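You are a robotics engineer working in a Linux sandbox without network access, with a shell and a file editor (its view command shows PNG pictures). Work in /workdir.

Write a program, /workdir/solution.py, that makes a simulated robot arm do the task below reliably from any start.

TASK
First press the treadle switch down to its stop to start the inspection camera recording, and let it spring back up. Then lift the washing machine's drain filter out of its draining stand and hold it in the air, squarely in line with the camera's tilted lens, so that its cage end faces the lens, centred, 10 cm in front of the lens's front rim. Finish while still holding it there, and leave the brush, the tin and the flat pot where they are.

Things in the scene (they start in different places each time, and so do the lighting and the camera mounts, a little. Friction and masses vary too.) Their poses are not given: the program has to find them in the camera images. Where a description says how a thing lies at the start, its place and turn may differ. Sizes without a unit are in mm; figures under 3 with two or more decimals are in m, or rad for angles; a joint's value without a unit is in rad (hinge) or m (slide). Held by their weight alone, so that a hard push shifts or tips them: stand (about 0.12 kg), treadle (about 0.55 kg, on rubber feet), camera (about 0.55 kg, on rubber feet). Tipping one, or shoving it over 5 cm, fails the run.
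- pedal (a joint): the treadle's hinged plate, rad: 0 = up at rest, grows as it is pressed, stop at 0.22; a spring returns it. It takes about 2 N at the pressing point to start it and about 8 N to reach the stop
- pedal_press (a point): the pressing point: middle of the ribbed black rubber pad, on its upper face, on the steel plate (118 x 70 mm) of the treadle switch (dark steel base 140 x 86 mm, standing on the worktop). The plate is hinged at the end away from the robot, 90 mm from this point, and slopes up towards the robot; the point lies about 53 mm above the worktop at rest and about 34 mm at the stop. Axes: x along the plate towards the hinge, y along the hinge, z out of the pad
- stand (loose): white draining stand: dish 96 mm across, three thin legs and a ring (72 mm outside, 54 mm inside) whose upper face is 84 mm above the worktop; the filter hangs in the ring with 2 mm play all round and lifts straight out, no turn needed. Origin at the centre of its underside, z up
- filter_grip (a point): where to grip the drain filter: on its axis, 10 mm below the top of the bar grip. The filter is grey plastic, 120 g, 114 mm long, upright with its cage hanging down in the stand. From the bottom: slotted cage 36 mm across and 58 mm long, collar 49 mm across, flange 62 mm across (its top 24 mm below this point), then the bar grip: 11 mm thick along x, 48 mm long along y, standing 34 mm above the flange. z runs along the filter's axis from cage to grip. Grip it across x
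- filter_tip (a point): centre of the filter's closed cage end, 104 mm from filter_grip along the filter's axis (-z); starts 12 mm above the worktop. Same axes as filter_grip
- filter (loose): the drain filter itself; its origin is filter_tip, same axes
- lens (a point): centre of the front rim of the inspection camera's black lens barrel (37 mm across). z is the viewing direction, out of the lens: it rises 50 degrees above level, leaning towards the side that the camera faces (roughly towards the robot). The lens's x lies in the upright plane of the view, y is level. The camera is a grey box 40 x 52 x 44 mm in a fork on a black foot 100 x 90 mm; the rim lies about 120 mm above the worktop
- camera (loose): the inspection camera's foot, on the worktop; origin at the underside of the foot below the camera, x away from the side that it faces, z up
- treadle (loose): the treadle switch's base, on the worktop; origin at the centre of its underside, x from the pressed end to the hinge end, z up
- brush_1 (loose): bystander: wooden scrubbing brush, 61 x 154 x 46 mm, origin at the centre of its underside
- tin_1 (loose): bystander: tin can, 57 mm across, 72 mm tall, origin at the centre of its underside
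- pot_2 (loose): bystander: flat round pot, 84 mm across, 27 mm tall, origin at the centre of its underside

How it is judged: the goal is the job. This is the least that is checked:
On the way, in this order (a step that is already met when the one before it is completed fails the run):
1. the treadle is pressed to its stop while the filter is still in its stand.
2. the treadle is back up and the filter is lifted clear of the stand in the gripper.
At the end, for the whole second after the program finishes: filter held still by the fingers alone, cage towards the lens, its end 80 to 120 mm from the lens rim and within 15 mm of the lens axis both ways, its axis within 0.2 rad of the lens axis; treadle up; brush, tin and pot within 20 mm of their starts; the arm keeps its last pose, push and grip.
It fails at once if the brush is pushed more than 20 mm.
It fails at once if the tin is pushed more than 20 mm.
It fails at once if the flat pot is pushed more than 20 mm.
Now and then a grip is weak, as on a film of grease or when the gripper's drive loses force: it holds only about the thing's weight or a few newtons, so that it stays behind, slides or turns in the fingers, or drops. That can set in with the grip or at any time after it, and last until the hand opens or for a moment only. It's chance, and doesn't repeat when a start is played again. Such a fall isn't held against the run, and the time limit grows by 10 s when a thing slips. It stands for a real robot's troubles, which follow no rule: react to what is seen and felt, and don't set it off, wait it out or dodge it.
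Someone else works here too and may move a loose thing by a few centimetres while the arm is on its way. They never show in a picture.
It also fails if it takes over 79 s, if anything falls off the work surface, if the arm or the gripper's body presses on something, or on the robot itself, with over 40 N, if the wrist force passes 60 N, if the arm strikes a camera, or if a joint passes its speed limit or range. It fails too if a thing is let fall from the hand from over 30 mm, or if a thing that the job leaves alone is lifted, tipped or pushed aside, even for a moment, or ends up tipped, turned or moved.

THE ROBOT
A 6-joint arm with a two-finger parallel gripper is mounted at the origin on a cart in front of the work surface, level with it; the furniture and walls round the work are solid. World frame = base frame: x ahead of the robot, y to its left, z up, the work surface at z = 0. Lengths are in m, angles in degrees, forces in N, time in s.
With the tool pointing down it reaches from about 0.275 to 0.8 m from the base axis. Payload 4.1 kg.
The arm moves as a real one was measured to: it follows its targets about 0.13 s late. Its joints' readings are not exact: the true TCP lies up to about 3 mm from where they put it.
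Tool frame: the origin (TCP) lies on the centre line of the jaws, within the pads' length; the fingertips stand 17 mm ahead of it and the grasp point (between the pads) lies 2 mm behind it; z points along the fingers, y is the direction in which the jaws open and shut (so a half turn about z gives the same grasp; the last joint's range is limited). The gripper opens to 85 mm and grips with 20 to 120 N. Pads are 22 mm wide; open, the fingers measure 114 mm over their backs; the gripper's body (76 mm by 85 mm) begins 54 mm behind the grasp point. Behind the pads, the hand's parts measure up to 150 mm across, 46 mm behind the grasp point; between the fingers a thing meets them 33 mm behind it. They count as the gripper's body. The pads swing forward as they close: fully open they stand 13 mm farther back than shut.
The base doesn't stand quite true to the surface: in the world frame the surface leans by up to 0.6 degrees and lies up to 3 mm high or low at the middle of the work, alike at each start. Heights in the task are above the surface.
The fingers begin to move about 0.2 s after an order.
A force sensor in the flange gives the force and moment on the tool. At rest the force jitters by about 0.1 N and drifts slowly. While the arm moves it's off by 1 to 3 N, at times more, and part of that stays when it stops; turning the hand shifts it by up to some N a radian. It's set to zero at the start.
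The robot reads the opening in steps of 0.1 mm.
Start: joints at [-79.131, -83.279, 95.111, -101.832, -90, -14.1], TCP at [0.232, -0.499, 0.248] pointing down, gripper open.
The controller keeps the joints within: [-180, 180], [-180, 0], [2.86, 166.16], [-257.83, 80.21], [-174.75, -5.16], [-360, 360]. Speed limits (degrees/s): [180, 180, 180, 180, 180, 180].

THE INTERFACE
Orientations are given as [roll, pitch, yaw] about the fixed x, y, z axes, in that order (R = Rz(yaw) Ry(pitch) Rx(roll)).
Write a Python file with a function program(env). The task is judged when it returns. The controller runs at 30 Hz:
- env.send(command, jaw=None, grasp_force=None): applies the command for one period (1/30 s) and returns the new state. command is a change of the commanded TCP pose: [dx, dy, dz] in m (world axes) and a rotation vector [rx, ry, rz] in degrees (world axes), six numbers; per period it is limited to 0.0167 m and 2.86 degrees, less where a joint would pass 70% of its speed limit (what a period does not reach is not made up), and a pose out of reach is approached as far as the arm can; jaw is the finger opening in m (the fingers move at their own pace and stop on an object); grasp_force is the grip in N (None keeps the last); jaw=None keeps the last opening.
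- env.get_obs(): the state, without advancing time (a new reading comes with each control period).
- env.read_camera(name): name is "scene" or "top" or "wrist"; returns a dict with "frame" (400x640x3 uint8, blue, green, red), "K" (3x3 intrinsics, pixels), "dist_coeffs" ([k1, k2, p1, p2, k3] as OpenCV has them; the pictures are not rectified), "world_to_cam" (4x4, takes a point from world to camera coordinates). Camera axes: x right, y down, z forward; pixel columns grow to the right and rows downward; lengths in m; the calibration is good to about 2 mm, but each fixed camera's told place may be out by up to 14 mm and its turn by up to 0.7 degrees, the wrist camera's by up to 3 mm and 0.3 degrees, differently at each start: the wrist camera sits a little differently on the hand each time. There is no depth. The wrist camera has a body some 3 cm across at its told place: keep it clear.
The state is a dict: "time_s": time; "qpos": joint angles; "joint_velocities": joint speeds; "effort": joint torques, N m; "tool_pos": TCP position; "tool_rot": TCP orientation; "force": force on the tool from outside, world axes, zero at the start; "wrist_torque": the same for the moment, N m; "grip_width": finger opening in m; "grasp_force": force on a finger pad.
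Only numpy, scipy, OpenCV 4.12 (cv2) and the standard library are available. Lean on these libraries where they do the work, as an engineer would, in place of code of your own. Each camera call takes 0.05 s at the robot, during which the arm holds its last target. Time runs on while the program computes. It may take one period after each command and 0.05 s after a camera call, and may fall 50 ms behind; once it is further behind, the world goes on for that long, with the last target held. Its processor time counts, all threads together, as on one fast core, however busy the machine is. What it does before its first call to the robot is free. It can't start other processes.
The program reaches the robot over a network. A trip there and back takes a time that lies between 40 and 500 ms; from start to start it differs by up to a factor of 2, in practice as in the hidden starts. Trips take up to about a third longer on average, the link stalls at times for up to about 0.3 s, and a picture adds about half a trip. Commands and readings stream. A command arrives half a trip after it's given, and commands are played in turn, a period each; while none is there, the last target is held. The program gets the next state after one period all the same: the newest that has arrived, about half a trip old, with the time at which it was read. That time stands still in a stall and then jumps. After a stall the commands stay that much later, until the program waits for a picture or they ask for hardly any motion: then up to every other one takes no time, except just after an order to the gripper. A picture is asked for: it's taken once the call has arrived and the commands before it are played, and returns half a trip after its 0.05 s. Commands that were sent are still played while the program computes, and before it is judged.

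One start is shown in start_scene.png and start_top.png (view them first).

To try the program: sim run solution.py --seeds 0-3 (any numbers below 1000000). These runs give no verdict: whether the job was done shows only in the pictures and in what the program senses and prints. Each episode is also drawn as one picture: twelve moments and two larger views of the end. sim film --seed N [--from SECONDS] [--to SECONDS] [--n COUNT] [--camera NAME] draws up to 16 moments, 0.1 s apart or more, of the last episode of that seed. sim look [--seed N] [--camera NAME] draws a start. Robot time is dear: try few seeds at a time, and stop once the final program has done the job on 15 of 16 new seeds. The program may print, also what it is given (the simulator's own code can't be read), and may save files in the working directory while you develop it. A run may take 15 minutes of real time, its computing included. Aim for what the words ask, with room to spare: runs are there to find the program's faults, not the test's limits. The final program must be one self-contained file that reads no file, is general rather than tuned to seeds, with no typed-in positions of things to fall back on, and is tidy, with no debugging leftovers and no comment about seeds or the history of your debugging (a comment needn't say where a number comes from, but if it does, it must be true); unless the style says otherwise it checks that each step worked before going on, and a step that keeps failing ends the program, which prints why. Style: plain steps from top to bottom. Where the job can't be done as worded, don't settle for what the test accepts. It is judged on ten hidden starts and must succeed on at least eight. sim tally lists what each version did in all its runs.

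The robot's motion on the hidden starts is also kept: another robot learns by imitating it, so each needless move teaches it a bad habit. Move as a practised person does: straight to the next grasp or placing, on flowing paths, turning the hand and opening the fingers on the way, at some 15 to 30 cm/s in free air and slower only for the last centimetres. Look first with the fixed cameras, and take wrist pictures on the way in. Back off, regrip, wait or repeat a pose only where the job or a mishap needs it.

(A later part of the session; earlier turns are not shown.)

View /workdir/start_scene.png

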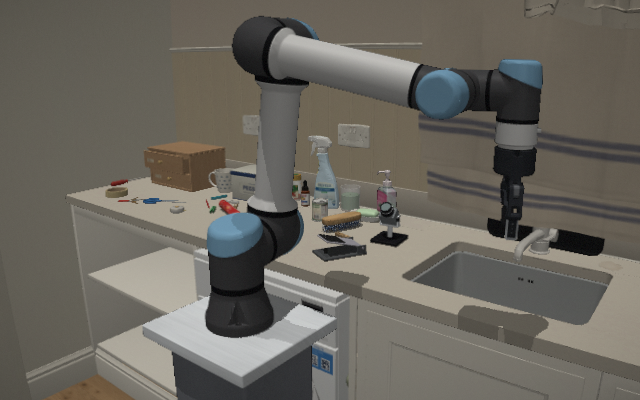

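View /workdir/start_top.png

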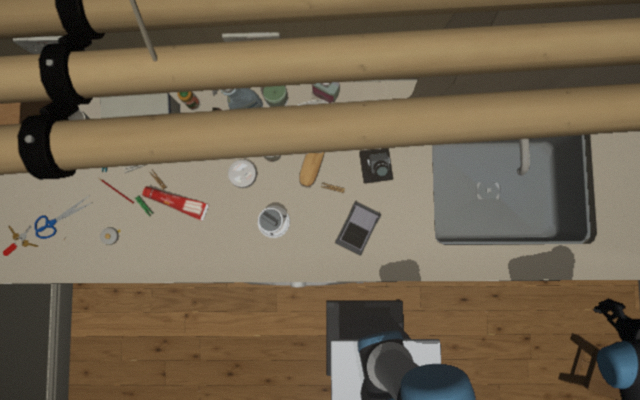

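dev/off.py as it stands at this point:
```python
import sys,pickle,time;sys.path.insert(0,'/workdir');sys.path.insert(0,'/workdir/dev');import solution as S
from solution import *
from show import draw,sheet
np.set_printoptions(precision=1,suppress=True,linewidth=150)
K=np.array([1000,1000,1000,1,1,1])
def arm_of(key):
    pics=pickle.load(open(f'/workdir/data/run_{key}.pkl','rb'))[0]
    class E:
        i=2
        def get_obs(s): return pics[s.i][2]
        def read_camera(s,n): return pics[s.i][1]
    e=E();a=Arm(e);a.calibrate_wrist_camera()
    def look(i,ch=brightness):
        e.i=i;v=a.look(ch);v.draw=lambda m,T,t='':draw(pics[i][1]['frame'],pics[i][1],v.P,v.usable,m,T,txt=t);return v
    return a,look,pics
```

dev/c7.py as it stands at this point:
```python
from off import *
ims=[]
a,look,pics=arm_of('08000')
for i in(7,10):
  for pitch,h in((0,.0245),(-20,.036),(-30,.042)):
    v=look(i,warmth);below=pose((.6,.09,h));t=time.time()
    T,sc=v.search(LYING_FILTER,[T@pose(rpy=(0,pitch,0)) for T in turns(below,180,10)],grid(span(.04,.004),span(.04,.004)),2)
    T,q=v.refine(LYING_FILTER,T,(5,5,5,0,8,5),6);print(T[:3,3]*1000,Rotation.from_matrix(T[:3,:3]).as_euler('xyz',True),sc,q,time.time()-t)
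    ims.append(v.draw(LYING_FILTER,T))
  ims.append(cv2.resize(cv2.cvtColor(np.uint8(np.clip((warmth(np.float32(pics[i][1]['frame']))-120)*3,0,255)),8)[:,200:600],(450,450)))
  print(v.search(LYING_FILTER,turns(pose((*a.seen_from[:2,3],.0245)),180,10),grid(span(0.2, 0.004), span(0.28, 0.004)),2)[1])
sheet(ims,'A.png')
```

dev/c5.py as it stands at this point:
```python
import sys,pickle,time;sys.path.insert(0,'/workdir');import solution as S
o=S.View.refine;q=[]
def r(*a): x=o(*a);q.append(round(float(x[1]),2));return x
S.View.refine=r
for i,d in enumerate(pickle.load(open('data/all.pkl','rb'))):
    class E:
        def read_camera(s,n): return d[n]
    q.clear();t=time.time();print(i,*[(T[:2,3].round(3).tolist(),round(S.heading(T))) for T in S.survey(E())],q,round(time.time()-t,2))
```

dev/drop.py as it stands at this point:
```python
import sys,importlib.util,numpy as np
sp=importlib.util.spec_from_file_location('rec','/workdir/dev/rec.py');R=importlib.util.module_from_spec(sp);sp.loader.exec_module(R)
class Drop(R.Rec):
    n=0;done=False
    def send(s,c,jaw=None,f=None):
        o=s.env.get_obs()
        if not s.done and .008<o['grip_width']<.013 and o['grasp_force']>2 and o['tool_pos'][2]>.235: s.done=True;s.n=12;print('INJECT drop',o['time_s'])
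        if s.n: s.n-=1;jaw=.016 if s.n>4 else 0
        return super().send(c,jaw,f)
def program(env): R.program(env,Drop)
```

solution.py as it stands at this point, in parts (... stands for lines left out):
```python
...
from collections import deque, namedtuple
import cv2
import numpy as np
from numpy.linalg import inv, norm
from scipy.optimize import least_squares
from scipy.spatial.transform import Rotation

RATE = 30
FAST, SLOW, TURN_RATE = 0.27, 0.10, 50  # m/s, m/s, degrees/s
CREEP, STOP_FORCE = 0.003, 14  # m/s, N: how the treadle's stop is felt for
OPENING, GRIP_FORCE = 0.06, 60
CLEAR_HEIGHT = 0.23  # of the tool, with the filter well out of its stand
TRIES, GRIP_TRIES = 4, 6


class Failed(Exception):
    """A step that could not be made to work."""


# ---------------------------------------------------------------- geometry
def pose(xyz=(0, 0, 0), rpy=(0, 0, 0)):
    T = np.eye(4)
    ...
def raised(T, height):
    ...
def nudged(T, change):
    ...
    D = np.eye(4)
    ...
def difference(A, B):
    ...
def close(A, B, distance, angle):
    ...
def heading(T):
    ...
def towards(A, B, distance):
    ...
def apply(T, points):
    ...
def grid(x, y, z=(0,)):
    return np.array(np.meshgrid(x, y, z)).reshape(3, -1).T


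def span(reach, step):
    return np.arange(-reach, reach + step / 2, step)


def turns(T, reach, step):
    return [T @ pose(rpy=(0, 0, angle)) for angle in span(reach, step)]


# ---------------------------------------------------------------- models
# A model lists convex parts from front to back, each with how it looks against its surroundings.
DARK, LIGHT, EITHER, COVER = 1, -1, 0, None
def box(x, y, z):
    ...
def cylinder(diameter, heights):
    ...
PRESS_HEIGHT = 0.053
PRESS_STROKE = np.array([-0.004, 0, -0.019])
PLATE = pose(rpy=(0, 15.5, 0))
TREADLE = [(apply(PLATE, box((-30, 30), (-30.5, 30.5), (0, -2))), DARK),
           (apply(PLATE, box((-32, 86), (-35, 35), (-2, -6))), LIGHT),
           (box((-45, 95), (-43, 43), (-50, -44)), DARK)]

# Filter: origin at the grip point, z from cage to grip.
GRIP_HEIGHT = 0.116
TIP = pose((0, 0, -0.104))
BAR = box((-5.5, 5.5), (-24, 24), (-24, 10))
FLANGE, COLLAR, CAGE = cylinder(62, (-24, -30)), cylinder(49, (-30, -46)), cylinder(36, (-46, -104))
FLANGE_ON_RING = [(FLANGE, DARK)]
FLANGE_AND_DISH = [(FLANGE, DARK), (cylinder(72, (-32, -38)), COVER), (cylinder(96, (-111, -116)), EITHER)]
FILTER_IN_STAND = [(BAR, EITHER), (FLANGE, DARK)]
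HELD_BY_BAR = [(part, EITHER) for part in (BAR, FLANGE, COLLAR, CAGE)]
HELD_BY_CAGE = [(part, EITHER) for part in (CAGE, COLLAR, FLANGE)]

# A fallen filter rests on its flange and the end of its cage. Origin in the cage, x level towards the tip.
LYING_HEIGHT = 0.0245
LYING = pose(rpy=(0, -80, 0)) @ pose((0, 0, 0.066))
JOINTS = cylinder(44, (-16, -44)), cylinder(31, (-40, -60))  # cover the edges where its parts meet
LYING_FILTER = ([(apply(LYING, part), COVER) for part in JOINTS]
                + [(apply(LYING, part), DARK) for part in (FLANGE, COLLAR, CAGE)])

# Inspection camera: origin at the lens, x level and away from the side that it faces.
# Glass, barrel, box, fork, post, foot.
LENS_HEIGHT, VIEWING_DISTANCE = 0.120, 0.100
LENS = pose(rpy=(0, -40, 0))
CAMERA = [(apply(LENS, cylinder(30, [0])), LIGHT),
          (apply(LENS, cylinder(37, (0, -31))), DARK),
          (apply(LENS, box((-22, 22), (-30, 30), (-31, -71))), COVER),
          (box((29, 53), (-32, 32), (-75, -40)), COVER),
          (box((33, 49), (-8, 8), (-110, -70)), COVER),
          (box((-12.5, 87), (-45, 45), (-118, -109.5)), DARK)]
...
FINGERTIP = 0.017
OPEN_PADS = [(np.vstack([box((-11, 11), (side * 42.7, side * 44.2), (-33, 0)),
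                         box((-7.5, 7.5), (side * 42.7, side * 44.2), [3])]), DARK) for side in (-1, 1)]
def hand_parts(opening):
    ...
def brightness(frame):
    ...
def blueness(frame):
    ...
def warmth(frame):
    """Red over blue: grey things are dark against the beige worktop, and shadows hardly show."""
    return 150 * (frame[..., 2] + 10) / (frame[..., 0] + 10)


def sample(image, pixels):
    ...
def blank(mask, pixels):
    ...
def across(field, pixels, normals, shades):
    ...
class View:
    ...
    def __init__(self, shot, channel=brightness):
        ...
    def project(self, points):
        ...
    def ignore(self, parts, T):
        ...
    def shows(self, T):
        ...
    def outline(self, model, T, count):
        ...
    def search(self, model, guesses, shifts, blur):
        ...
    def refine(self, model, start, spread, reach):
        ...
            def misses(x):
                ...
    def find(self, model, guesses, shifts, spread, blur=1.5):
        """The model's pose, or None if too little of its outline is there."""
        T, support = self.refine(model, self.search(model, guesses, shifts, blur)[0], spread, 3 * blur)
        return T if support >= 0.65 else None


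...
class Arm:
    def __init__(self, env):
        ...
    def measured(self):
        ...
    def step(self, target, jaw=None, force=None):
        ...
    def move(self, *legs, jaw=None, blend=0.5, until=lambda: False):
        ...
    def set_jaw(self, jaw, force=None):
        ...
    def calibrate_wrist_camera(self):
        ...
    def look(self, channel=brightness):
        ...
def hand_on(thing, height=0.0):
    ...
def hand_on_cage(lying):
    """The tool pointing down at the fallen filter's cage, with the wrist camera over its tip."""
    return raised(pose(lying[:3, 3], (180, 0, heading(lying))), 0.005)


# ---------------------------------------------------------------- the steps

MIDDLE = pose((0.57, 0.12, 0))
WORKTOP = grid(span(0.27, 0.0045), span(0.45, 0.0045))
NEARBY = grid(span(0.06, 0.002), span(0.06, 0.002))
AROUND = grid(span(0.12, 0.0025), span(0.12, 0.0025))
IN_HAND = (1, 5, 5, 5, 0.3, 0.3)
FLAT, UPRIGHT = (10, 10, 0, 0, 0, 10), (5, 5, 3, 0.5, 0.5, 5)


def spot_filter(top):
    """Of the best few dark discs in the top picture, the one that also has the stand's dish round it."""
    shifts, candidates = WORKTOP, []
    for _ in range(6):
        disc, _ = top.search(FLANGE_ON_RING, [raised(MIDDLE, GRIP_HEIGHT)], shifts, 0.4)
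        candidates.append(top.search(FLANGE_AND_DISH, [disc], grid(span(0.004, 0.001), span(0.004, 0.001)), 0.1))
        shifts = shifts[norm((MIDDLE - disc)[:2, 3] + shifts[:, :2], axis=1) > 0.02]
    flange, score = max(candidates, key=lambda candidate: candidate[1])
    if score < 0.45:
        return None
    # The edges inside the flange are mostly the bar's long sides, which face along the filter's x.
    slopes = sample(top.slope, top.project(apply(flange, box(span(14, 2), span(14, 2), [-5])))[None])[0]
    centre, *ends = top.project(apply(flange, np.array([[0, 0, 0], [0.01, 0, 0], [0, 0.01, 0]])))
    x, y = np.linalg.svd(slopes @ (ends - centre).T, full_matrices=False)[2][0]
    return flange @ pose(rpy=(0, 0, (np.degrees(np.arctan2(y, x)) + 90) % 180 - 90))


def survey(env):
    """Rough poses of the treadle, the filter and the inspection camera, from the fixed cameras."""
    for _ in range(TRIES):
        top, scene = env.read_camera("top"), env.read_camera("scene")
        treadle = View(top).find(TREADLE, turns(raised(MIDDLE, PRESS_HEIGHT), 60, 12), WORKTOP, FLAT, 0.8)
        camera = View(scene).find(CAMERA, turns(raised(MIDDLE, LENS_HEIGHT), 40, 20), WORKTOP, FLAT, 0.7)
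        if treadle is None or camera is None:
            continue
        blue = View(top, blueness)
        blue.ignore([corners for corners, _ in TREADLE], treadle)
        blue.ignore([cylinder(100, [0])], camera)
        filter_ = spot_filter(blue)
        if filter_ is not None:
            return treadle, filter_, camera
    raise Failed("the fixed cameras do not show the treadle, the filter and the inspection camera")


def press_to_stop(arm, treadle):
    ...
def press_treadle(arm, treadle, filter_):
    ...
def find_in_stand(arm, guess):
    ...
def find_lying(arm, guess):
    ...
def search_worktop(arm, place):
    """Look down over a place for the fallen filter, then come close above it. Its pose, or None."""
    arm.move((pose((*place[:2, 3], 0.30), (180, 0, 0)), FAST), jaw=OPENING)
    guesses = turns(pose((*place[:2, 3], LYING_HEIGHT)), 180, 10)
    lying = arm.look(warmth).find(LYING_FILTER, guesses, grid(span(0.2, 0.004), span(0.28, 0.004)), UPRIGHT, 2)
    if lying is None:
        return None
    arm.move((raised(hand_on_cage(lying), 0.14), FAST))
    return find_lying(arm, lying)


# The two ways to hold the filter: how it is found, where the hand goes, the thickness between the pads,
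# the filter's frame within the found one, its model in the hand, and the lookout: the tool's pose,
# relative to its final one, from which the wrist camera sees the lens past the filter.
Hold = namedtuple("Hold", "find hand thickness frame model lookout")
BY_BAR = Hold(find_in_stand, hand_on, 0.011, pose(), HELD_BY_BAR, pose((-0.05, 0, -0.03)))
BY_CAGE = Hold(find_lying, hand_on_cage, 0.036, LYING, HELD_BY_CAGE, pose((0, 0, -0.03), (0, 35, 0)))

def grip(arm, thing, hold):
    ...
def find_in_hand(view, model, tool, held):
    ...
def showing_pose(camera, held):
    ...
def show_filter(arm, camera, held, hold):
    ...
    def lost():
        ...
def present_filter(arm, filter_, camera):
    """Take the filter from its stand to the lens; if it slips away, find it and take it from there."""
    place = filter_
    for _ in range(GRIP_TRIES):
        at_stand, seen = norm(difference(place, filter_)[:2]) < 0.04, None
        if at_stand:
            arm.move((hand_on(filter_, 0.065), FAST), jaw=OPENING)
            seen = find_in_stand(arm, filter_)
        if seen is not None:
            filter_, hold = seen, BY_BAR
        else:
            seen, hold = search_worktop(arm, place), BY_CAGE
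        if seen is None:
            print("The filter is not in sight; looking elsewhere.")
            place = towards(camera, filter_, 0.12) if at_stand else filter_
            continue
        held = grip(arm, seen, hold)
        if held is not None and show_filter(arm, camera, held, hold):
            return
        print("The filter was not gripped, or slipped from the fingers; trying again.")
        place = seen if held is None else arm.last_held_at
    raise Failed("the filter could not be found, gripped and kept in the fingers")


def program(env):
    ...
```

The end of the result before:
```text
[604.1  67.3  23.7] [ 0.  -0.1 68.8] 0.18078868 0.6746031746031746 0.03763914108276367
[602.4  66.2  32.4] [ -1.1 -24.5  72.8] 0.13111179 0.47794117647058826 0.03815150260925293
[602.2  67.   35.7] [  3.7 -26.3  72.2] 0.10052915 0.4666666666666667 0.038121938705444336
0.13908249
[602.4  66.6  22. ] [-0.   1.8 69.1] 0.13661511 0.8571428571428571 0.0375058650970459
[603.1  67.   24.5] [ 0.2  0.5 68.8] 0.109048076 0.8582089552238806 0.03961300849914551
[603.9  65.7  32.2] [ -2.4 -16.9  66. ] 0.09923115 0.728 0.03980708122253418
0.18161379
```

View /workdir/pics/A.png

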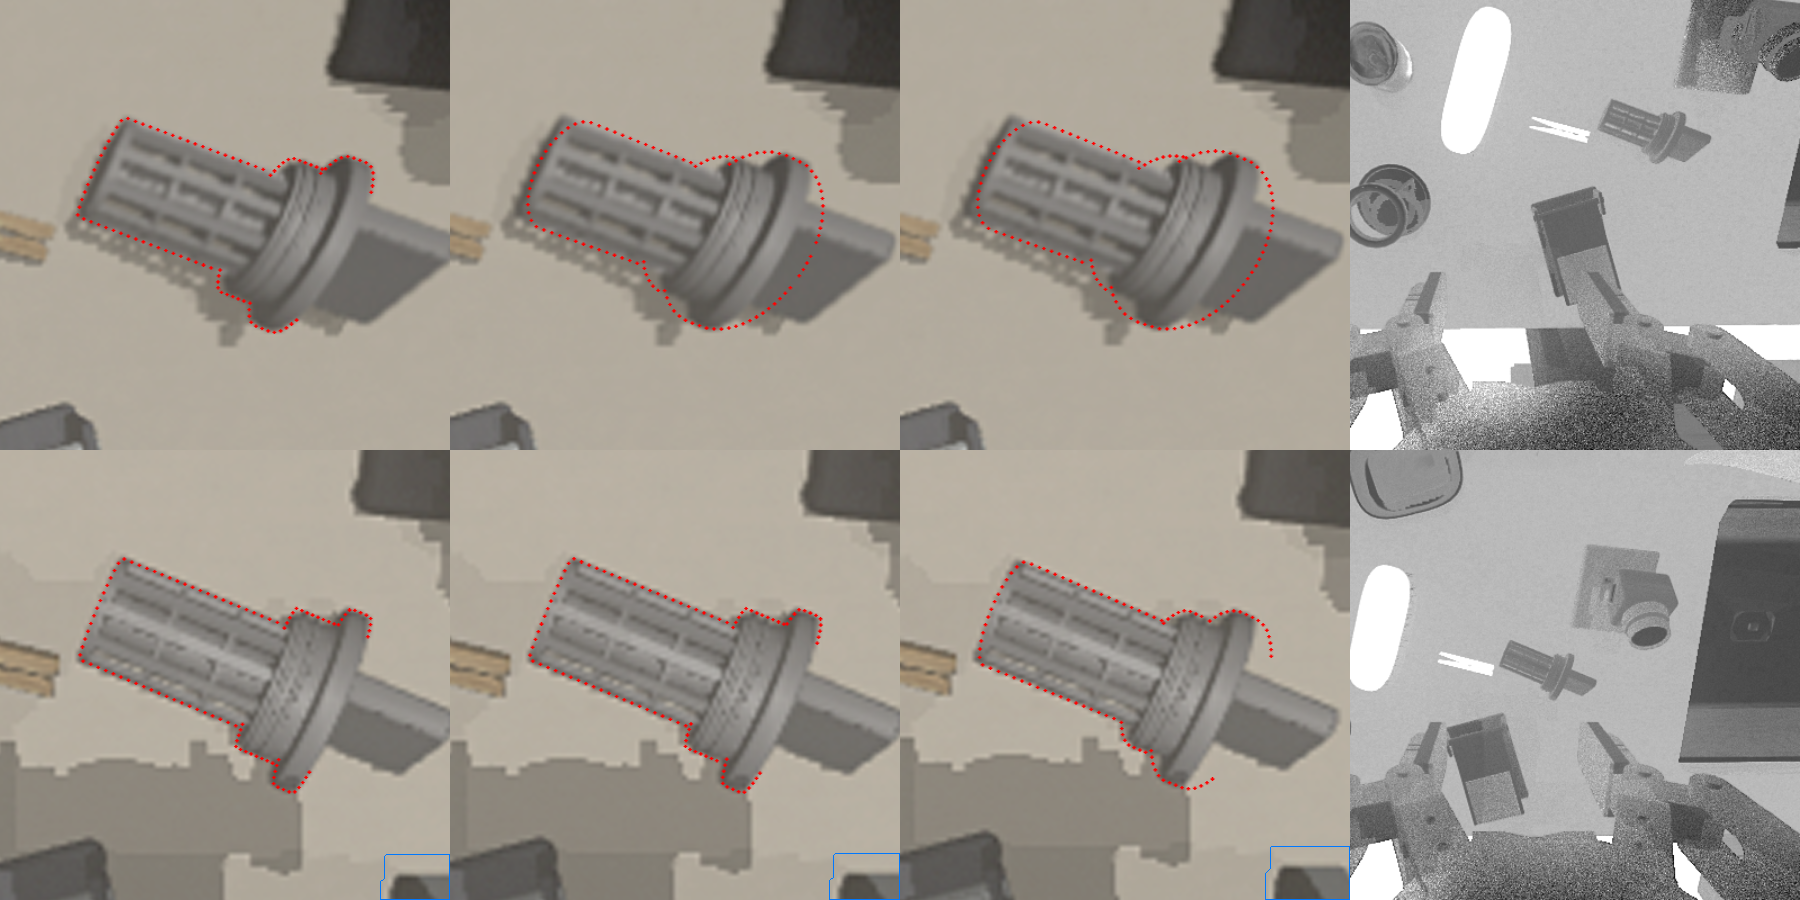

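```bash
cd /workdir; python3 - <<'E'
s=open('solution.py').read()
def rep(a,b):
    global s
    assert s.count(a)==1,(a,s.count(a)); s=s.replace(a,b)
rep('''    """Red over blue: grey things are dark against the beige worktop, and shadows hardly show."""
    return 150 * (frame[..., 2] + 10) / (frame[..., 0] + 10)
''','''    """Red over blue, capped near the beige worktop's own: grey things are dark and shadows hardly show."""
    ratio = (frame[..., 2] + 10) / (frame[..., 0] + 10)
    worktop = np.median(ratio[:200:4, ::4])
    return 150 * np.clip(ratio / worktop, 0.8, 1.05) ** 2
''')
rep('''    guesses = turns(pose((*place[:2, 3], LYING_HEIGHT)), 180, 10)
    lying = arm.look(warmth).find(LYING_FILTER, guesses, grid(span(0.2, 0.004), span(0.28, 0.004)), UPRIGHT, 2)
    if lying is None:
        return None
''','''    view, fits = arm.look(warmth), []
    for tile in grid(span(0.12, 0.12), span(0.24, 0.12), [LYING_HEIGHT]) + [*place[:2, 3], 0]:
        rough, _ = view.search(LYING_FILTER, turns(pose(tile), 180, 12), grid(span(0.06, 0.003), span(0.06, 0.003)), 1.5)
        fits.append(view.refine(LYING_FILTER, rough, UPRIGHT, 4))
    lying, support = max(fits, key=lambda fit: fit[1])
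    if support < GOOD_FIT:
        return None
''')
rep("support >= 0.65","support >= GOOD_FIT")
rep("TRIES, GRIP_TRIES = 4, 6","TRIES, GRIP_TRIES = 4, 6\nGOOD_FIT = 0.65  # share of a model's outline that must lie on edges")
rep('''# The two ways to hold''','''def room_for_hand(tool, stand, camera):
    """Whether the open hand can come down to a pose without meeting the stand's ring or the inspection camera."""
    obstacles = np.vstack([apply(stand, RING), *(apply(camera, corners) for corners, _ in CAMERA[:4])])
    x, y, z = apply(inv(tool), obstacles).T
    half_width = np.interp(-z, [-0.015, 0.02, 0.04], [0.038, 0.047, 0.072], left=0)
    return not np.any((np.abs(x) < 0.03) & (np.abs(y) < half_width))


# The two ways to hold''')
rep('''        held = grip(arm, seen, hold)
''','''        if hold is BY_CAGE and not room_for_hand(hand_on_cage(seen), filter_, camera):
            raise Failed("the filter has fallen too close to its stand or the inspection camera to be gripped")
        held = grip(arm, seen, hold)
''')
rep("FLANGE_AND_DISH = [(FLANGE, DARK), (cylinder(72, (-32, -38)), COVER), (cylinder(96, (-111, -116)), EITHER)]","FLANGE_AND_DISH = [(FLANGE, DARK), (RING, COVER), (DISH, EITHER)]")
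rep("FLANGE_ON_RING = ","RING, DISH = cylinder(72, (-32, -38)), cylinder(96, (-111, -116))\nFLANGE_ON_RING = ")
open('solution.py','w').write(s)
E
cat > dev/c7.py <<'E'
from off import *
for k,ii in(('08000',(7,9,10,13)),('73052',(7,))):
  a,look,pics=arm_of(k)
  for i in ii:
    view=look(i,warmth);place=a.seen_from;fits=[];t=time.time()
    for tile in grid(span(0.12, 0.12), span(0.24, 0.12), [LYING_HEIGHT]) + [*place[:2, 3], 0]:
        rough, _ = view.search(LYING_FILTER, turns(pose(tile), 180, 12), grid(span(0.06, 0.003), span(0.06, 0.003)), 1.5)
        fits.append(view.refine(LYING_FILTER, rough, UPRIGHT, 4))
    fits.sort(key=lambda f:-f[1]);print(k,i,[((T[:3,3]*1000).round().tolist(),round(float(q),2)) for T,q in fits[:3]],round(time.time()-t,2))
T=pose((.535,.164,.022),(0,0,173))
for i in(8,9): v=look(i,warmth);T,q=v.refine(LYING_FILTER,T,UPRIGHT,4);print(T[:3,3]*1000,q)
E
python3 dev/c7.py
cat > dev/slide.py <<'E'
import sys,importlib.util,numpy as np
sp=importlib.util.spec_from_file_location('rec','/workdir/dev/rec.py');R=importlib.util.module_from_spec(sp);sp.loader.exec_module(R)
class Slide(R.Rec):
    n=0;done=False
    def send(s,c,jaw=None,f=None):
        o=s.env.get_obs()
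        if not s.done and .008<o['grip_width']<.013 and o['grasp_force']>2 and o['tool_pos'][2]>.225: s.done=True;s.n=6;print('INJECT slide',o['time_s'])
        if s.n: s.n-=1;jaw=.0115 if s.n>3 else 0
        return super().send(c,jaw,f)
def program(env): R.program(env,Slide)
E
sim run dev/slide.py --seeds 10-11 | grep -v -e OPEN_PADS -e TREADLE;  sim run dev/drop.py --seeds 9 | grep -v -e OPEN_PADS -e TREADLE -e 'q=0.[0-4]'
```

```text
08000 7 [([604.0, 65.0, 22.0], 0.94), ([600.0, 45.0, 24.0], 0.39), ([430.0, 140.0, 25.0], 0.35)] 0.75
08000 9 [([605.0, 65.0, 23.0], 0.93), ([430.0, 148.0, 23.0], 0.39), ([505.0, 364.0, 27.0], 0.36)] 0.69
08000 10 [([603.0, 67.0, 23.0], 0.93), ([664.0, 409.0, 29.0], 0.52), ([503.0, 180.0, 25.0], 0.41)] 0.69
08000 13 [([603.0, 67.0, 23.0], 0.91), ([664.0, 409.0, 29.0], 0.52), ([507.0, 133.0, 22.0], 0.4)] 0.71
73052 7 [([535.0, 163.0, 22.0], 0.96), ([535.0, 163.0, 22.0], 0.96), ([651.0, 505.0, 27.0], 0.38)] 0.7
[535.8 164.5  22.8] 0.9307692307692308
[534.9 164.2  26.1] 0.8080808080808081
seed 10: ran (19.97 s, 0.95 s of it while the program computed)
  peaks (forces smoothed over 0.04 s; joint_speed as a share of its limit): {'wrist_N': 24.27, 'joint_speed': 0.33}
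  printed:
      t=0.5 scene CAMERA q=0.94 [744.4  42.9 120. ] -17.6
      t=12.0 wrist FILTER_IN_STAND q=0.89 [460.2 110.4 113.2] -14.6
      t=13.5 wrist FILTER_IN_STAND q=0.94 [460.2 111.  113.6] -14.0
    INJECT slide 15.5833
      t=16.6 wrist HELD_BY_BAR q=0.85 [614.8 135.2 297.8] -17.4
      t=16.6 wrist HELD_BY_BAR q=0.84 [614.9 135.2 297.6] -17.5
      t=16.6 wrist CAMERA q=0.84 [688.5  14.9 120.9] -11.6
      t=18.5 wrist HELD_BY_BAR q=0.83 [561.1  43.8 275.5] -11.2
      t=18.5 wrist HELD_BY_BAR q=0.84 [561.2  43.8 275.4] -11.1
      t=18.5 wrist CAMERA q=0.86 [688.3  14.9 120.1] -11.9
    Done: the treadle was pressed and the filter is held in line with the lens.
    key 92006 end 18.575 0.009916 60.7502818107605
seed 11: ran (18.92 s, 1.0 s of it while the program computed)
  peaks (forces smoothed over 0.04 s; joint_speed as a share of its limit): {'wrist_N': 24.3, 'joint_speed': 0.39}
  printed:
      t=0.5 scene CAMERA q=0.90 [614.1 -60.7 120. ] 6.7
      t=11.3 wrist FILTER_IN_STAND q=0.88 [ 4.315e+02 -1.000e-01  1.133e+02] -15.1
      t=12.7 wrist FILTER_IN_STAND q=0.94 [431.6   0.5 113.9] -14.4
    INJECT slide 14.6833
      t=16.0 wrist HELD_BY_BAR q=0.84 [459.9 -28.3 296.5] 6.4
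      t=16.0 wrist HELD_BY_BAR q=0.83 [460.1 -28.3 296.4] 6.5
      t=16.0 wrist CAMERA q=0.87 [652.5 -45.5 119. ] 6.3
      t=17.4 wrist HELD_BY_BAR q=0.83 [520.5 -58.2 274.9] 6.7
      t=17.4 wrist HELD_BY_BAR q=0.84 [520.5 -58.2 274.9] 6.7
      t=17.4 wrist CAMERA q=0.92 [652.6 -45.8 118.7] 6.0
    Done: the treadle was pressed and the filter is held in line with the lens.
    key 87177 end 17.55 0.009916 60.58445692062378
seed 10 drawn, picture: /workdir/pics/film_54_10.png
seed 11 drawn, picture: /workdir/pics/film_54_11.png
2 run
seed 9: ran (39.6 s, 4.59 s of it while the program computed)
  peaks (forces smoothed over 0.04 s; joint_speed as a share of its limit): {'wrist_N': 27.55, 'joint_speed': 0.34}
  printed:
      t=0.5 scene CAMERA q=0.95 [689.4   2.1 120. ] -9.8
      t=10.8 wrist FILTER_IN_STAND q=0.94 [512.1 363.3 112.2] -17.2
      t=12.3 wrist FILTER_IN_STAND q=0.92 [512.5 363.7 112.7] -17.2
    INJECT drop 14.5333
    The filter was not gripped, or slipped from the fingers; trying again.
    The filter is not in sight; looking elsewhere.
    The filter is not in sight; looking elsewhere.
      t=28.0 wrist LYING_FILTER q=0.52 [458.1 -12.9  24.7] -87.3
      t=28.0 wrist LYING_FILTER q=0.53 [478.8 348.4  25.4] 159.2
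    The filter is not in sight; looking elsewhere.
    The filter is not in sight; looking elsewhere.
      t=37.5 wrist LYING_FILTER q=0.52 [458.  -12.9  24.3] -87.2
      t=37.5 wrist LYING_FILTER q=0.54 [477.9 348.9  24.8] 159.2
    The filter is not in sight; looking elsewhere.
    Stopped: the filter could not be found, gripped and kept in the fingers
    key 08000 end 38.2167 0.05994 0.0
seed 9 drawn, picture: /workdir/pics/film_55_9.png
1 run
```

```bash
cd /workdir; python3 - <<'E'
import pickle,cv2,numpy as np
p=pickle.load(open(f'data/run_08000.pkl','rb'))[0]
cv2.imwrite('pics/B.png',np.vstack([np.hstack([p[7][1]['frame'],p[8][1]['frame']]),np.hstack([p[9][1]['frame'],p[10][1]['frame']])]))
E
sim film --seed 9 --from 14.6 --to 19.5 --camera top
```

View /workdir/pics/B.png

```text
picture: /workdir/pics/part_0_9.png
```

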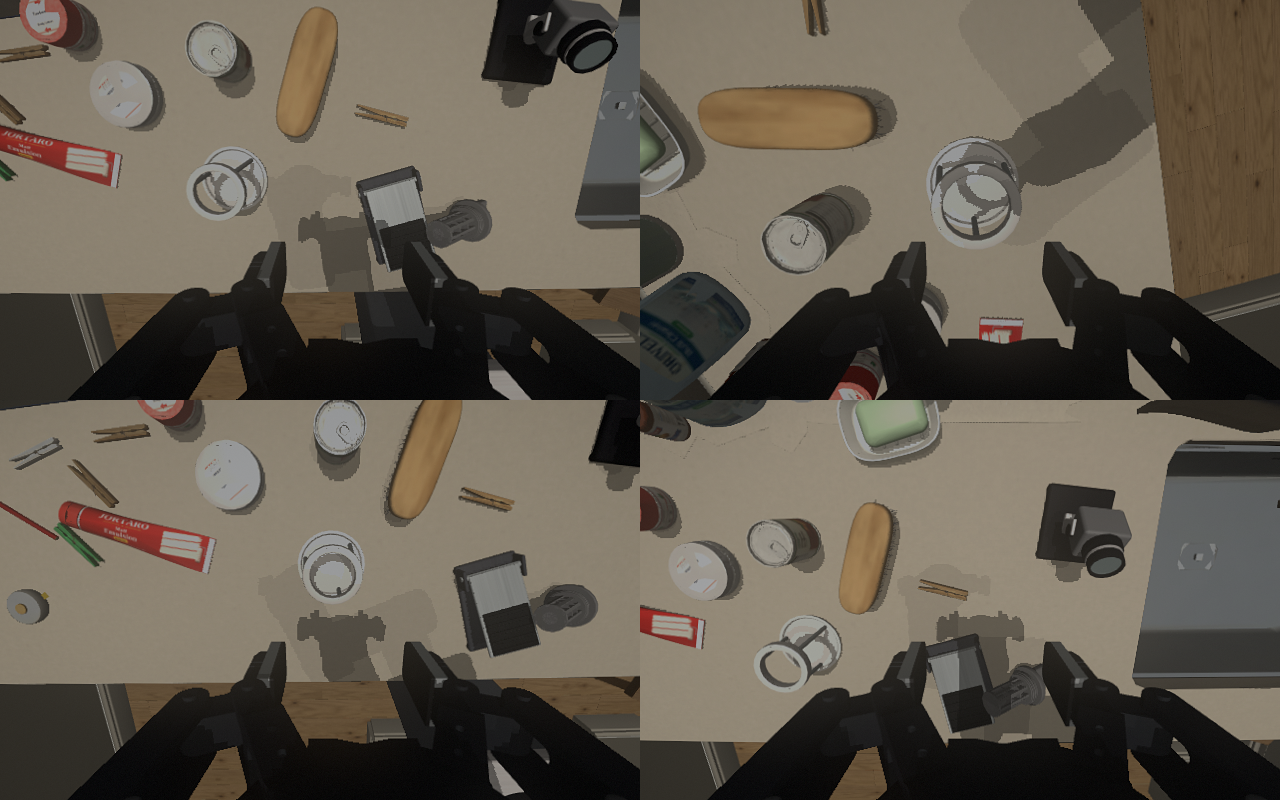

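```bash
cd /workdir; python3 - <<'E'
s=open('solution.py').read()
def rep(a,b):
    global s
    assert s.count(a)==1,(a,s.count(a)); s=s.replace(a,b)
rep('''    return [T @ pose(rpy=(0, 0, angle)) for angle in span(reach, step)]''','''    """Pose T turned about the vertical through its origin."""
    return [pose(T[:3, 3], (0, 0, angle)) @ pose(-T[:3, 3]) @ T for angle in span(reach, step)]''')
rep('''# A fallen filter rests on its flange and the end of its cage. Origin in the cage, x level towards the tip.
LYING_HEIGHT = 0.0245
''','''# A fallen filter: origin in the cage, x towards the tip and level when it rests on flange and cage.
# It can also rest on flange and bar, with the cage in the air.
RESTING = pose((0, 0, 0.0245)), pose((0, 0, 0.050), (0, -47, 0))
''')
rep('''    """The tool pointing down at the fallen filter's cage, with the wrist camera over its tip."""
    return raised(pose(lying[:3, 3], (180, 0, heading(lying))), 0.005)''','''    """The tool across the fallen filter's cage, with the wrist camera on the side of its tip."""
    return lying @ pose((0, 0, 0.005), (180, 0, 0))''')
rep('''    for tile in grid(span(0.12, 0.12), span(0.24, 0.12), [LYING_HEIGHT]) + [*place[:2, 3], 0]:
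        rough, _ = view.search(LYING_FILTER, turns(pose(tile), 180, 12), grid(span(0.06, 0.003), span(0.06, 0.003)), 1.5)
        fits.append(view.refine(LYING_FILTER, rough, UPRIGHT, 4))
''','''    for tile in grid(span(0.12, 0.12), span(0.24, 0.12)) + [*place[:2, 3], 0]:
        for rest in RESTING:
            rough, _ = view.search(LYING_FILTER, turns(pose(tile) @ rest, 180, 12), square(0.06, 0.003), 1.5)
            fits.append(view.refine(LYING_FILTER, rough, UPRIGHT, 4))
''')
rep("arm.move((raised(hand_on_cage(lying), 0.14), FAST))","arm.move((hand_on_cage(lying) @ pose((0, 0, -0.14)), FAST))")
rep('''def turns(''','''def square(reach, step):
    """Level shifts all round."""
    return grid(span(reach, step), span(reach, step))


def turns(''')
s=s.replace("grid(span(0.06, 0.002), span(0.06, 0.002))","square(0.06, 0.002)").replace("grid(span(0.12, 0.0025), span(0.12, 0.0025))","square(0.12, 0.0025)").replace("grid(span(0.004, 0.001), span(0.004, 0.001))","square(0.004, 0.001)")
open('solution.py','w').write(s)
E
cat > dev/c7.py <<'E'
from off import *
import glob
a,look,pics=arm_of('08000')
for i in (7,9,10):
    view=look(i,warmth);place=a.seen_from;fits=[];t=time.time()
    for tile in grid(span(0.12, 0.12), span(0.24, 0.12)) + [*place[:2, 3], 0]:
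      for rest in RESTING:
        rough, _ = view.search(LYING_FILTER, turns(pose(tile)@rest, 180, 12), square(0.06, 0.003), 1.5)
        fits.append(view.refine(LYING_FILTER, rough, UPRIGHT, 4))
    fits.sort(key=lambda f:-f[1]);print(i,[((T[:3,3]*1000).round().tolist(),round(heading(T)),round(float(q),2)) for T,q in fits[:3]],round(time.time()-t,2))
for f in glob.glob('data/run_*'):
    pics,log,fits=pickle.load(open(f,'rb'))
    c=[x for x in fits if x[1]=='CAMERA']
    if len(c)<2: continue
    tr=c[-1][3];v=View(pics[1][1]);T0=c[0][3]
    out=[(T0-tr)[:2,3]*1000]
    for sp in((40,40,12,0,0,10),(100,100,30,0,0,10)):
        T,q=v.refine(CAMERA,T0,sp,2);T,q=v.refine(CAMERA,T,sp,2);out.append((T-tr)[:3,3]*1000)
    print(f[-9:],*out)
E
python3 dev/c7.py
```

```text
7 [([453.0, 53.0, 48.0], 91, 0.83), ([657.0, 345.0, 58.0], -137, 0.61), ([636.0, 469.0, 44.0], -83, 0.49)] 1.32
9 [([327.0, 255.0, 55.0], -160, 0.49), ([520.0, 369.0, 56.0], 24, 0.48), ([650.0, 352.0, 53.0], 180, 0.41)] 1.3
10 [([452.0, 53.0, 49.0], 93, 0.8), ([452.0, 53.0, 49.0], 93, 0.8), ([669.0, 351.0, 45.0], -89, 0.7)] 1.3
12330.pkl [ 6.2 14.3] [-1.9  9.2  4.5] [-2.9  8.6  4.8]
02927.pkl [-14.    0.4] [ 1.1  7.9 -4.9] [ 1.5  8.1 -5.1]
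92006.pkl [56.1 27.9] [12.6  3.4 14.2] [10.7  2.3 14.9]
92446.pkl [  5.7 -16.4] [ 15.5 -10.3  -4.4] [ 15.8 -10.1  -4.5]
87177.pkl [-38.5 -14.8] [-9.3  1.1 -9.7] [ -7.7   2.  -10.3]
07448.pkl [14.1  3.3] [12.6  2.6 -0.3] [12.1  2.3 -0.1]
06396.pkl [16.5 -6.1] [ -9.9 -20.    8.7] [-11.1 -20.7   9.1]
06700.pkl [-13.1   4.9] [-18.4   1.8   2.2] [-18.    2.1   2.1]
73052.pkl [-15.1 -12. ] [-5.7 -6.9 -2. ] [-5.6 -6.9 -2. ]
63548.pkl [37.9 38.3] [-1.5 13.2 15.7] [-3.8 11.7 16.6]
```

```bash
cd /workdir; python3 - <<'E'
s=open('solution.py').read()
def rep(a,b):
    global s
    assert s.count(a)==1,(a,s.count(a)); s=s.replace(a,b)
rep("if support < GOOD_FIT:","if support < 0.75:")
rep("turns(raised(MIDDLE, LENS_HEIGHT), 40, 20), WORKTOP, FLAT, 0.7)","turns(raised(MIDDLE, LENS_HEIGHT), 40, 20), WORKTOP, FROM_AFAR, 0.7)")
rep('''        blue = View(top, blueness)
''','''        camera[2, 3] = LENS_HEIGHT
        blue = View(top, blueness)
''')
rep('''IN_HAND = (1, 5, 5, 5, 0.3, 0.3)
FLAT, UPRIGHT = (10, 10, 0, 0, 0, 10), (5, 5, 3, 0.5, 0.5, 5)
''','''
# How far a fit is expected to move along (mm) and about (degrees) the thing's own axes.
FROM_ABOVE = (10, 10, 0, 0, 0, 10)
FROM_AFAR = (100, 100, 30, 0, 0, 10)  # with the height free, the thing's apparent size gives its range
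CLOSE_UP = (5, 5, 3, 0.5, 0.5, 5)
IN_HAND = (1, 5, 5, 5, 0.3, 0.3)
''')
s=s.replace("FLAT","FROM_ABOVE").replace("UPRIGHT","CLOSE_UP")
open('solution.py','w').write(s)
E
sed -i 's/FLAT/FROM_ABOVE/g' dev/c4.py; python3 dev/c5.py | awk '{print $1,$8,$9,$10,$11,$12,$13}' | paste - - -
sed -i 's/s.n=6;/s.n=7;/; s/jaw=.0115/jaw=.012/' dev/slide.py
sim run dev/slide.py --seeds 10-11 | grep -v -e OPEN_PADS -e TREADLE -e 'LYING_FILTER q=0.[0-5]';  sim run dev/drop.py --seeds 9,12,13 | grep -v -e OPEN_PADS -e TREADLE -e 'LYING_FILTER q=0.[0-5]'
```

```text
0 ([0.664, -0.098], 13) [0.9, 0.98] 0.4	1 ([0.713, -0.119], 15) [0.89, 0.97] 0.35	2 ([0.691, 0.03], 17) [0.86, 1.0] 0.33
3 ([0.648, 0.0], -7) [0.88, 0.99] 0.33	4 ([0.634, -0.035], -10) [0.87, 0.96] 0.33	5 ([0.724, -0.067], -3) [0.9, 0.95] 0.34
6 ([0.696, 0.091], -17) [0.93, 0.97] 0.37	7 ([0.623, -0.082], 18) [0.92, 0.92] 0.34	8 ([0.678, 0.036], -10) [0.89, 0.97] 0.34
9 ([0.696, -0.051], -8) [0.86, 0.97] 0.35	10 ([0.678, -0.003], 9) [0.89, 0.99] 0.34	11 ([0.695, -0.06], -5) [0.83, 0.98] 0.36
12 ([0.666, 0.024], -8) [0.9, 0.99] 0.34	13 ([0.671, 0.059], -12) [0.89, 0.99] 0.35	14 ([0.685, -0.023], 16) [0.86, 1.0] 0.35
15 ([0.659, -0.048], -1) [0.88, 1.0] 0.35	16 ([0.708, -0.029], 17) [0.91, 0.95] 0.35	17 ([0.617, -0.069], 7) [0.93, 1.0] 0.33
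18 ([0.636, -0.089], 1) [0.87, 0.98] 0.33	19 ([0.557, 0.017], 16) [0.88, 0.94] 0.32	20 ([0.601, 0.037], 6) [0.87, 0.98] 0.32
21 ([0.632, 0.007], -4) [0.91, 0.93] 0.33	22 ([0.676, -0.08], -2) [0.9, 0.98] 0.33	23 ([0.725, -0.117], 16) [0.84, 0.97] 0.32
24 ([0.561, -0.071], 11) [0.92, 0.96] 0.33	25 ([0.594, 0.004], 0) [0.9, 0.97] 0.32	26 ([0.61, 0.037], 4) [0.84, 0.94] 0.32
27 ([0.662, -0.079], -6) [0.91, 1.0] 0.33	28 ([0.623, 0.028], 14) [0.88, 0.99] 0.34	29 ([0.678, -0.092], 11) [0.89, 0.97] 0.34
30 ([0.705, 0.016], -9) [0.85, 0.98] 0.34	31 ([0.669, -0.031], 4) [0.89, 0.98] 0.37	32 ([0.725, 0.03], -8) [0.88, 0.99] 0.36
seed 10: ran (19.66 s, 0.99 s of it while the program computed)
  peaks (forces smoothed over 0.04 s; joint_speed as a share of its limit): {'wrist_N': 24.82, 'joint_speed': 0.36}
  printed:
      t=0.5 scene CAMERA q=0.93 [700.7  18.2 134.5] -13.1
      t=12.1 wrist FILTER_IN_STAND q=0.91 [460.2 110.4 113.2] -14.6
      t=13.6 wrist FILTER_IN_STAND q=0.94 [460.2 111.  113.4] -13.9
    INJECT slide 15.675
      t=16.7 wrist HELD_BY_BAR q=0.83 [569.8 100.2 290.9] -13.0
      t=16.7 wrist HELD_BY_BAR q=0.82 [570.1  99.9 290.6] -12.9
      t=16.7 wrist CAMERA q=0.94 [689.6  15.2 118.5] -11.6
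      t=18.2 wrist HELD_BY_BAR q=0.84 [561.4  43.9 274.7] -11.1
      t=18.2 wrist HELD_BY_BAR q=0.60 [566.5  50.3 269.8] -11.4
      t=18.2 wrist CAMERA q=0.86 [689.3  15.1 119.1] -11.9
    Done: the treadle was pressed and the filter is held in line with the lens.
    key 92006 end 18.2583 0.00962 62.6663875579834
seed 11: ran (18.69 s, 0.97 s of it while the program computed)
  peaks (forces smoothed over 0.04 s; joint_speed as a share of its limit): {'wrist_N': 23.81, 'joint_speed': 0.39}
  printed:
      t=0.5 scene CAMERA q=0.97 [644.2 -44.1 108.8] 4.5
      t=11.1 wrist FILTER_IN_STAND q=0.88 [ 4.315e+02 -1.000e-01  1.132e+02] -15.1
      t=12.5 wrist FILTER_IN_STAND q=0.92 [4.316e+02 4.000e-01 1.137e+02] -14.4
    INJECT slide 14.5417
      t=15.8 wrist HELD_BY_BAR q=0.75 [494.1  -6.1 292.6] 4.3
      t=15.8 wrist HELD_BY_BAR q=0.83 [495.6  -6.4 290.7] 4.2
      t=15.8 wrist CAMERA q=0.98 [652.8 -45.3 119.2] 6.1
      t=17.2 wrist HELD_BY_BAR q=0.79 [522.2 -57.1 273.9] 6.5
      t=17.2 wrist HELD_BY_BAR q=0.80 [522.3 -57.  273.7] 6.5
      t=17.2 wrist CAMERA q=0.94 [652.1 -46.2 119.4] 6.1
    Done: the treadle was pressed and the filter is held in line with the lens.
    key 87177 end 17.3167 0.009472 62.110419273376465
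seed 10 drawn, picture: /workdir/pics/film_57_10.png
seed 11 drawn, picture: /workdir/pics/film_57_11.png
2 run
seed 9: stopped at 25.89 s: the force at the wrist passed 60 N (25.89 s, 2.32 s of it while the program computed)
  peaks (forces smoothed over 0.04 s; joint_speed as a share of its limit): {'wrist_N': 61.0, 'joint_speed': 0.33}
  printed:
      t=0.5 scene CAMERA q=1.00 [651.9 -19.  132.9] -6.8
      t=10.9 wrist FILTER_IN_STAND q=0.94 [512.1 363.3 112.2] -17.3
      t=12.3 wrist FILTER_IN_STAND q=0.92 [512.5 363.7 112.8] -17.2
    INJECT drop 14.5333
    The filter was not gripped, or slipped from the fingers; trying again.
      t=18.4 wrist LYING_FILTER q=0.84 [673.8 185.2  23.5] 177.7
      t=18.4 wrist LYING_FILTER q=0.60 [658.9 347.9  53.6] -138.9
      t=24.5 wrist LYING_FILTER q=0.85 [672.6 185.5  22.7] 177.6
seed 12: ran (46.07 s, 8.88 s of it while the program computed)
  peaks (forces smoothed over 0.04 s; joint_speed as a share of its limit): {'wrist_N': 28.91, 'joint_speed': 0.37}
  printed:
      t=0.6 scene CAMERA q=0.94 [572.1  44.  115. ] -2.5
      t=11.7 wrist FILTER_IN_STAND q=0.96 [470.7 299.2 112.7] -44.4
      t=13.2 wrist FILTER_IN_STAND q=0.92 [470.8 299.6 113.1] -44.6
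    INJECT drop 15.4667
    The filter was not gripped, or slipped from the fingers; trying again.
    The filter is not in sight; looking elsewhere.
      t=24.4 wrist FILTER_IN_STAND q=0.30 [460.6 307.9 122.1] -97.3
    The filter is not in sight; looking elsewhere.
      t=31.1 wrist LYING_FILTER q=0.62 [691.6 341.4  46.5] -105.7
      t=31.1 wrist LYING_FILTER q=0.68 [682.  343.5  48.5] -122.5
    The filter is not in sight; looking elsewhere.
      t=36.3 wrist FILTER_IN_STAND q=0.32 [459.4 311.  118.1] -110.9
    The filter is not in sight; looking elsewhere.
      t=43.1 wrist LYING_FILTER q=0.67 [681.9 343.3  49.3] -122.6
    The filter is not in sight; looking elsewhere.
    Stopped: the filter could not be found, gripped and kept in the fingers
    key 80302 end 44.5917 0.05994 0.0
seed 13: ran (45.86 s, 8.79 s of it while the program computed)
  peaks (forces smoothed over 0.04 s; joint_speed as a share of its limit): {'wrist_N': 29.66, 'joint_speed': 0.4}; upsets: ['camera was moved 32 mm at 4.1 s']
  printed:
      t=0.5 scene CAMERA q=0.99 [663.8 -73.9 125.1] -0.4
      t=10.7 wrist FILTER_IN_STAND q=0.90 [461.4 287.4 111.9] -41.2
      t=12.2 wrist FILTER_IN_STAND q=0.88 [462.  287.7 112.4] -41.6
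    INJECT drop 14.5167
      t=15.8 wrist HELD_BY_BAR q=0.22 [507.7 -21.4 304. ] -1.0
      t=15.8 wrist HELD_BY_BAR q=0.26 [534.8 -24.5 274.3] -0.9
    The filter was not gripped, or slipped from the fingers; trying again.
    The filter is not in sight; looking elsewhere.
      t=24.0 wrist FILTER_IN_STAND q=0.26 [401.7 263.3 104.9] -97.3
    The filter is not in sight; looking elsewhere.
    The filter is not in sight; looking elsewhere.
      t=35.9 wrist FILTER_IN_STAND q=0.40 [453.5 286.3 124.4] -90.1
    The filter is not in sight; looking elsewhere.
    The filter is not in sight; looking elsewhere.
    Stopped: the filter could not be found, gripped and kept in the fingers
    key 18585 end 44.4333 0.05994 0.0
seed 9 drawn, picture: /workdir/pics/film_60_9.png
seed 12 drawn, picture: /workdir/pics/film_60_12.png
seed 13 drawn, picture: /workdir/pics/film_60_13.png
3 run
```

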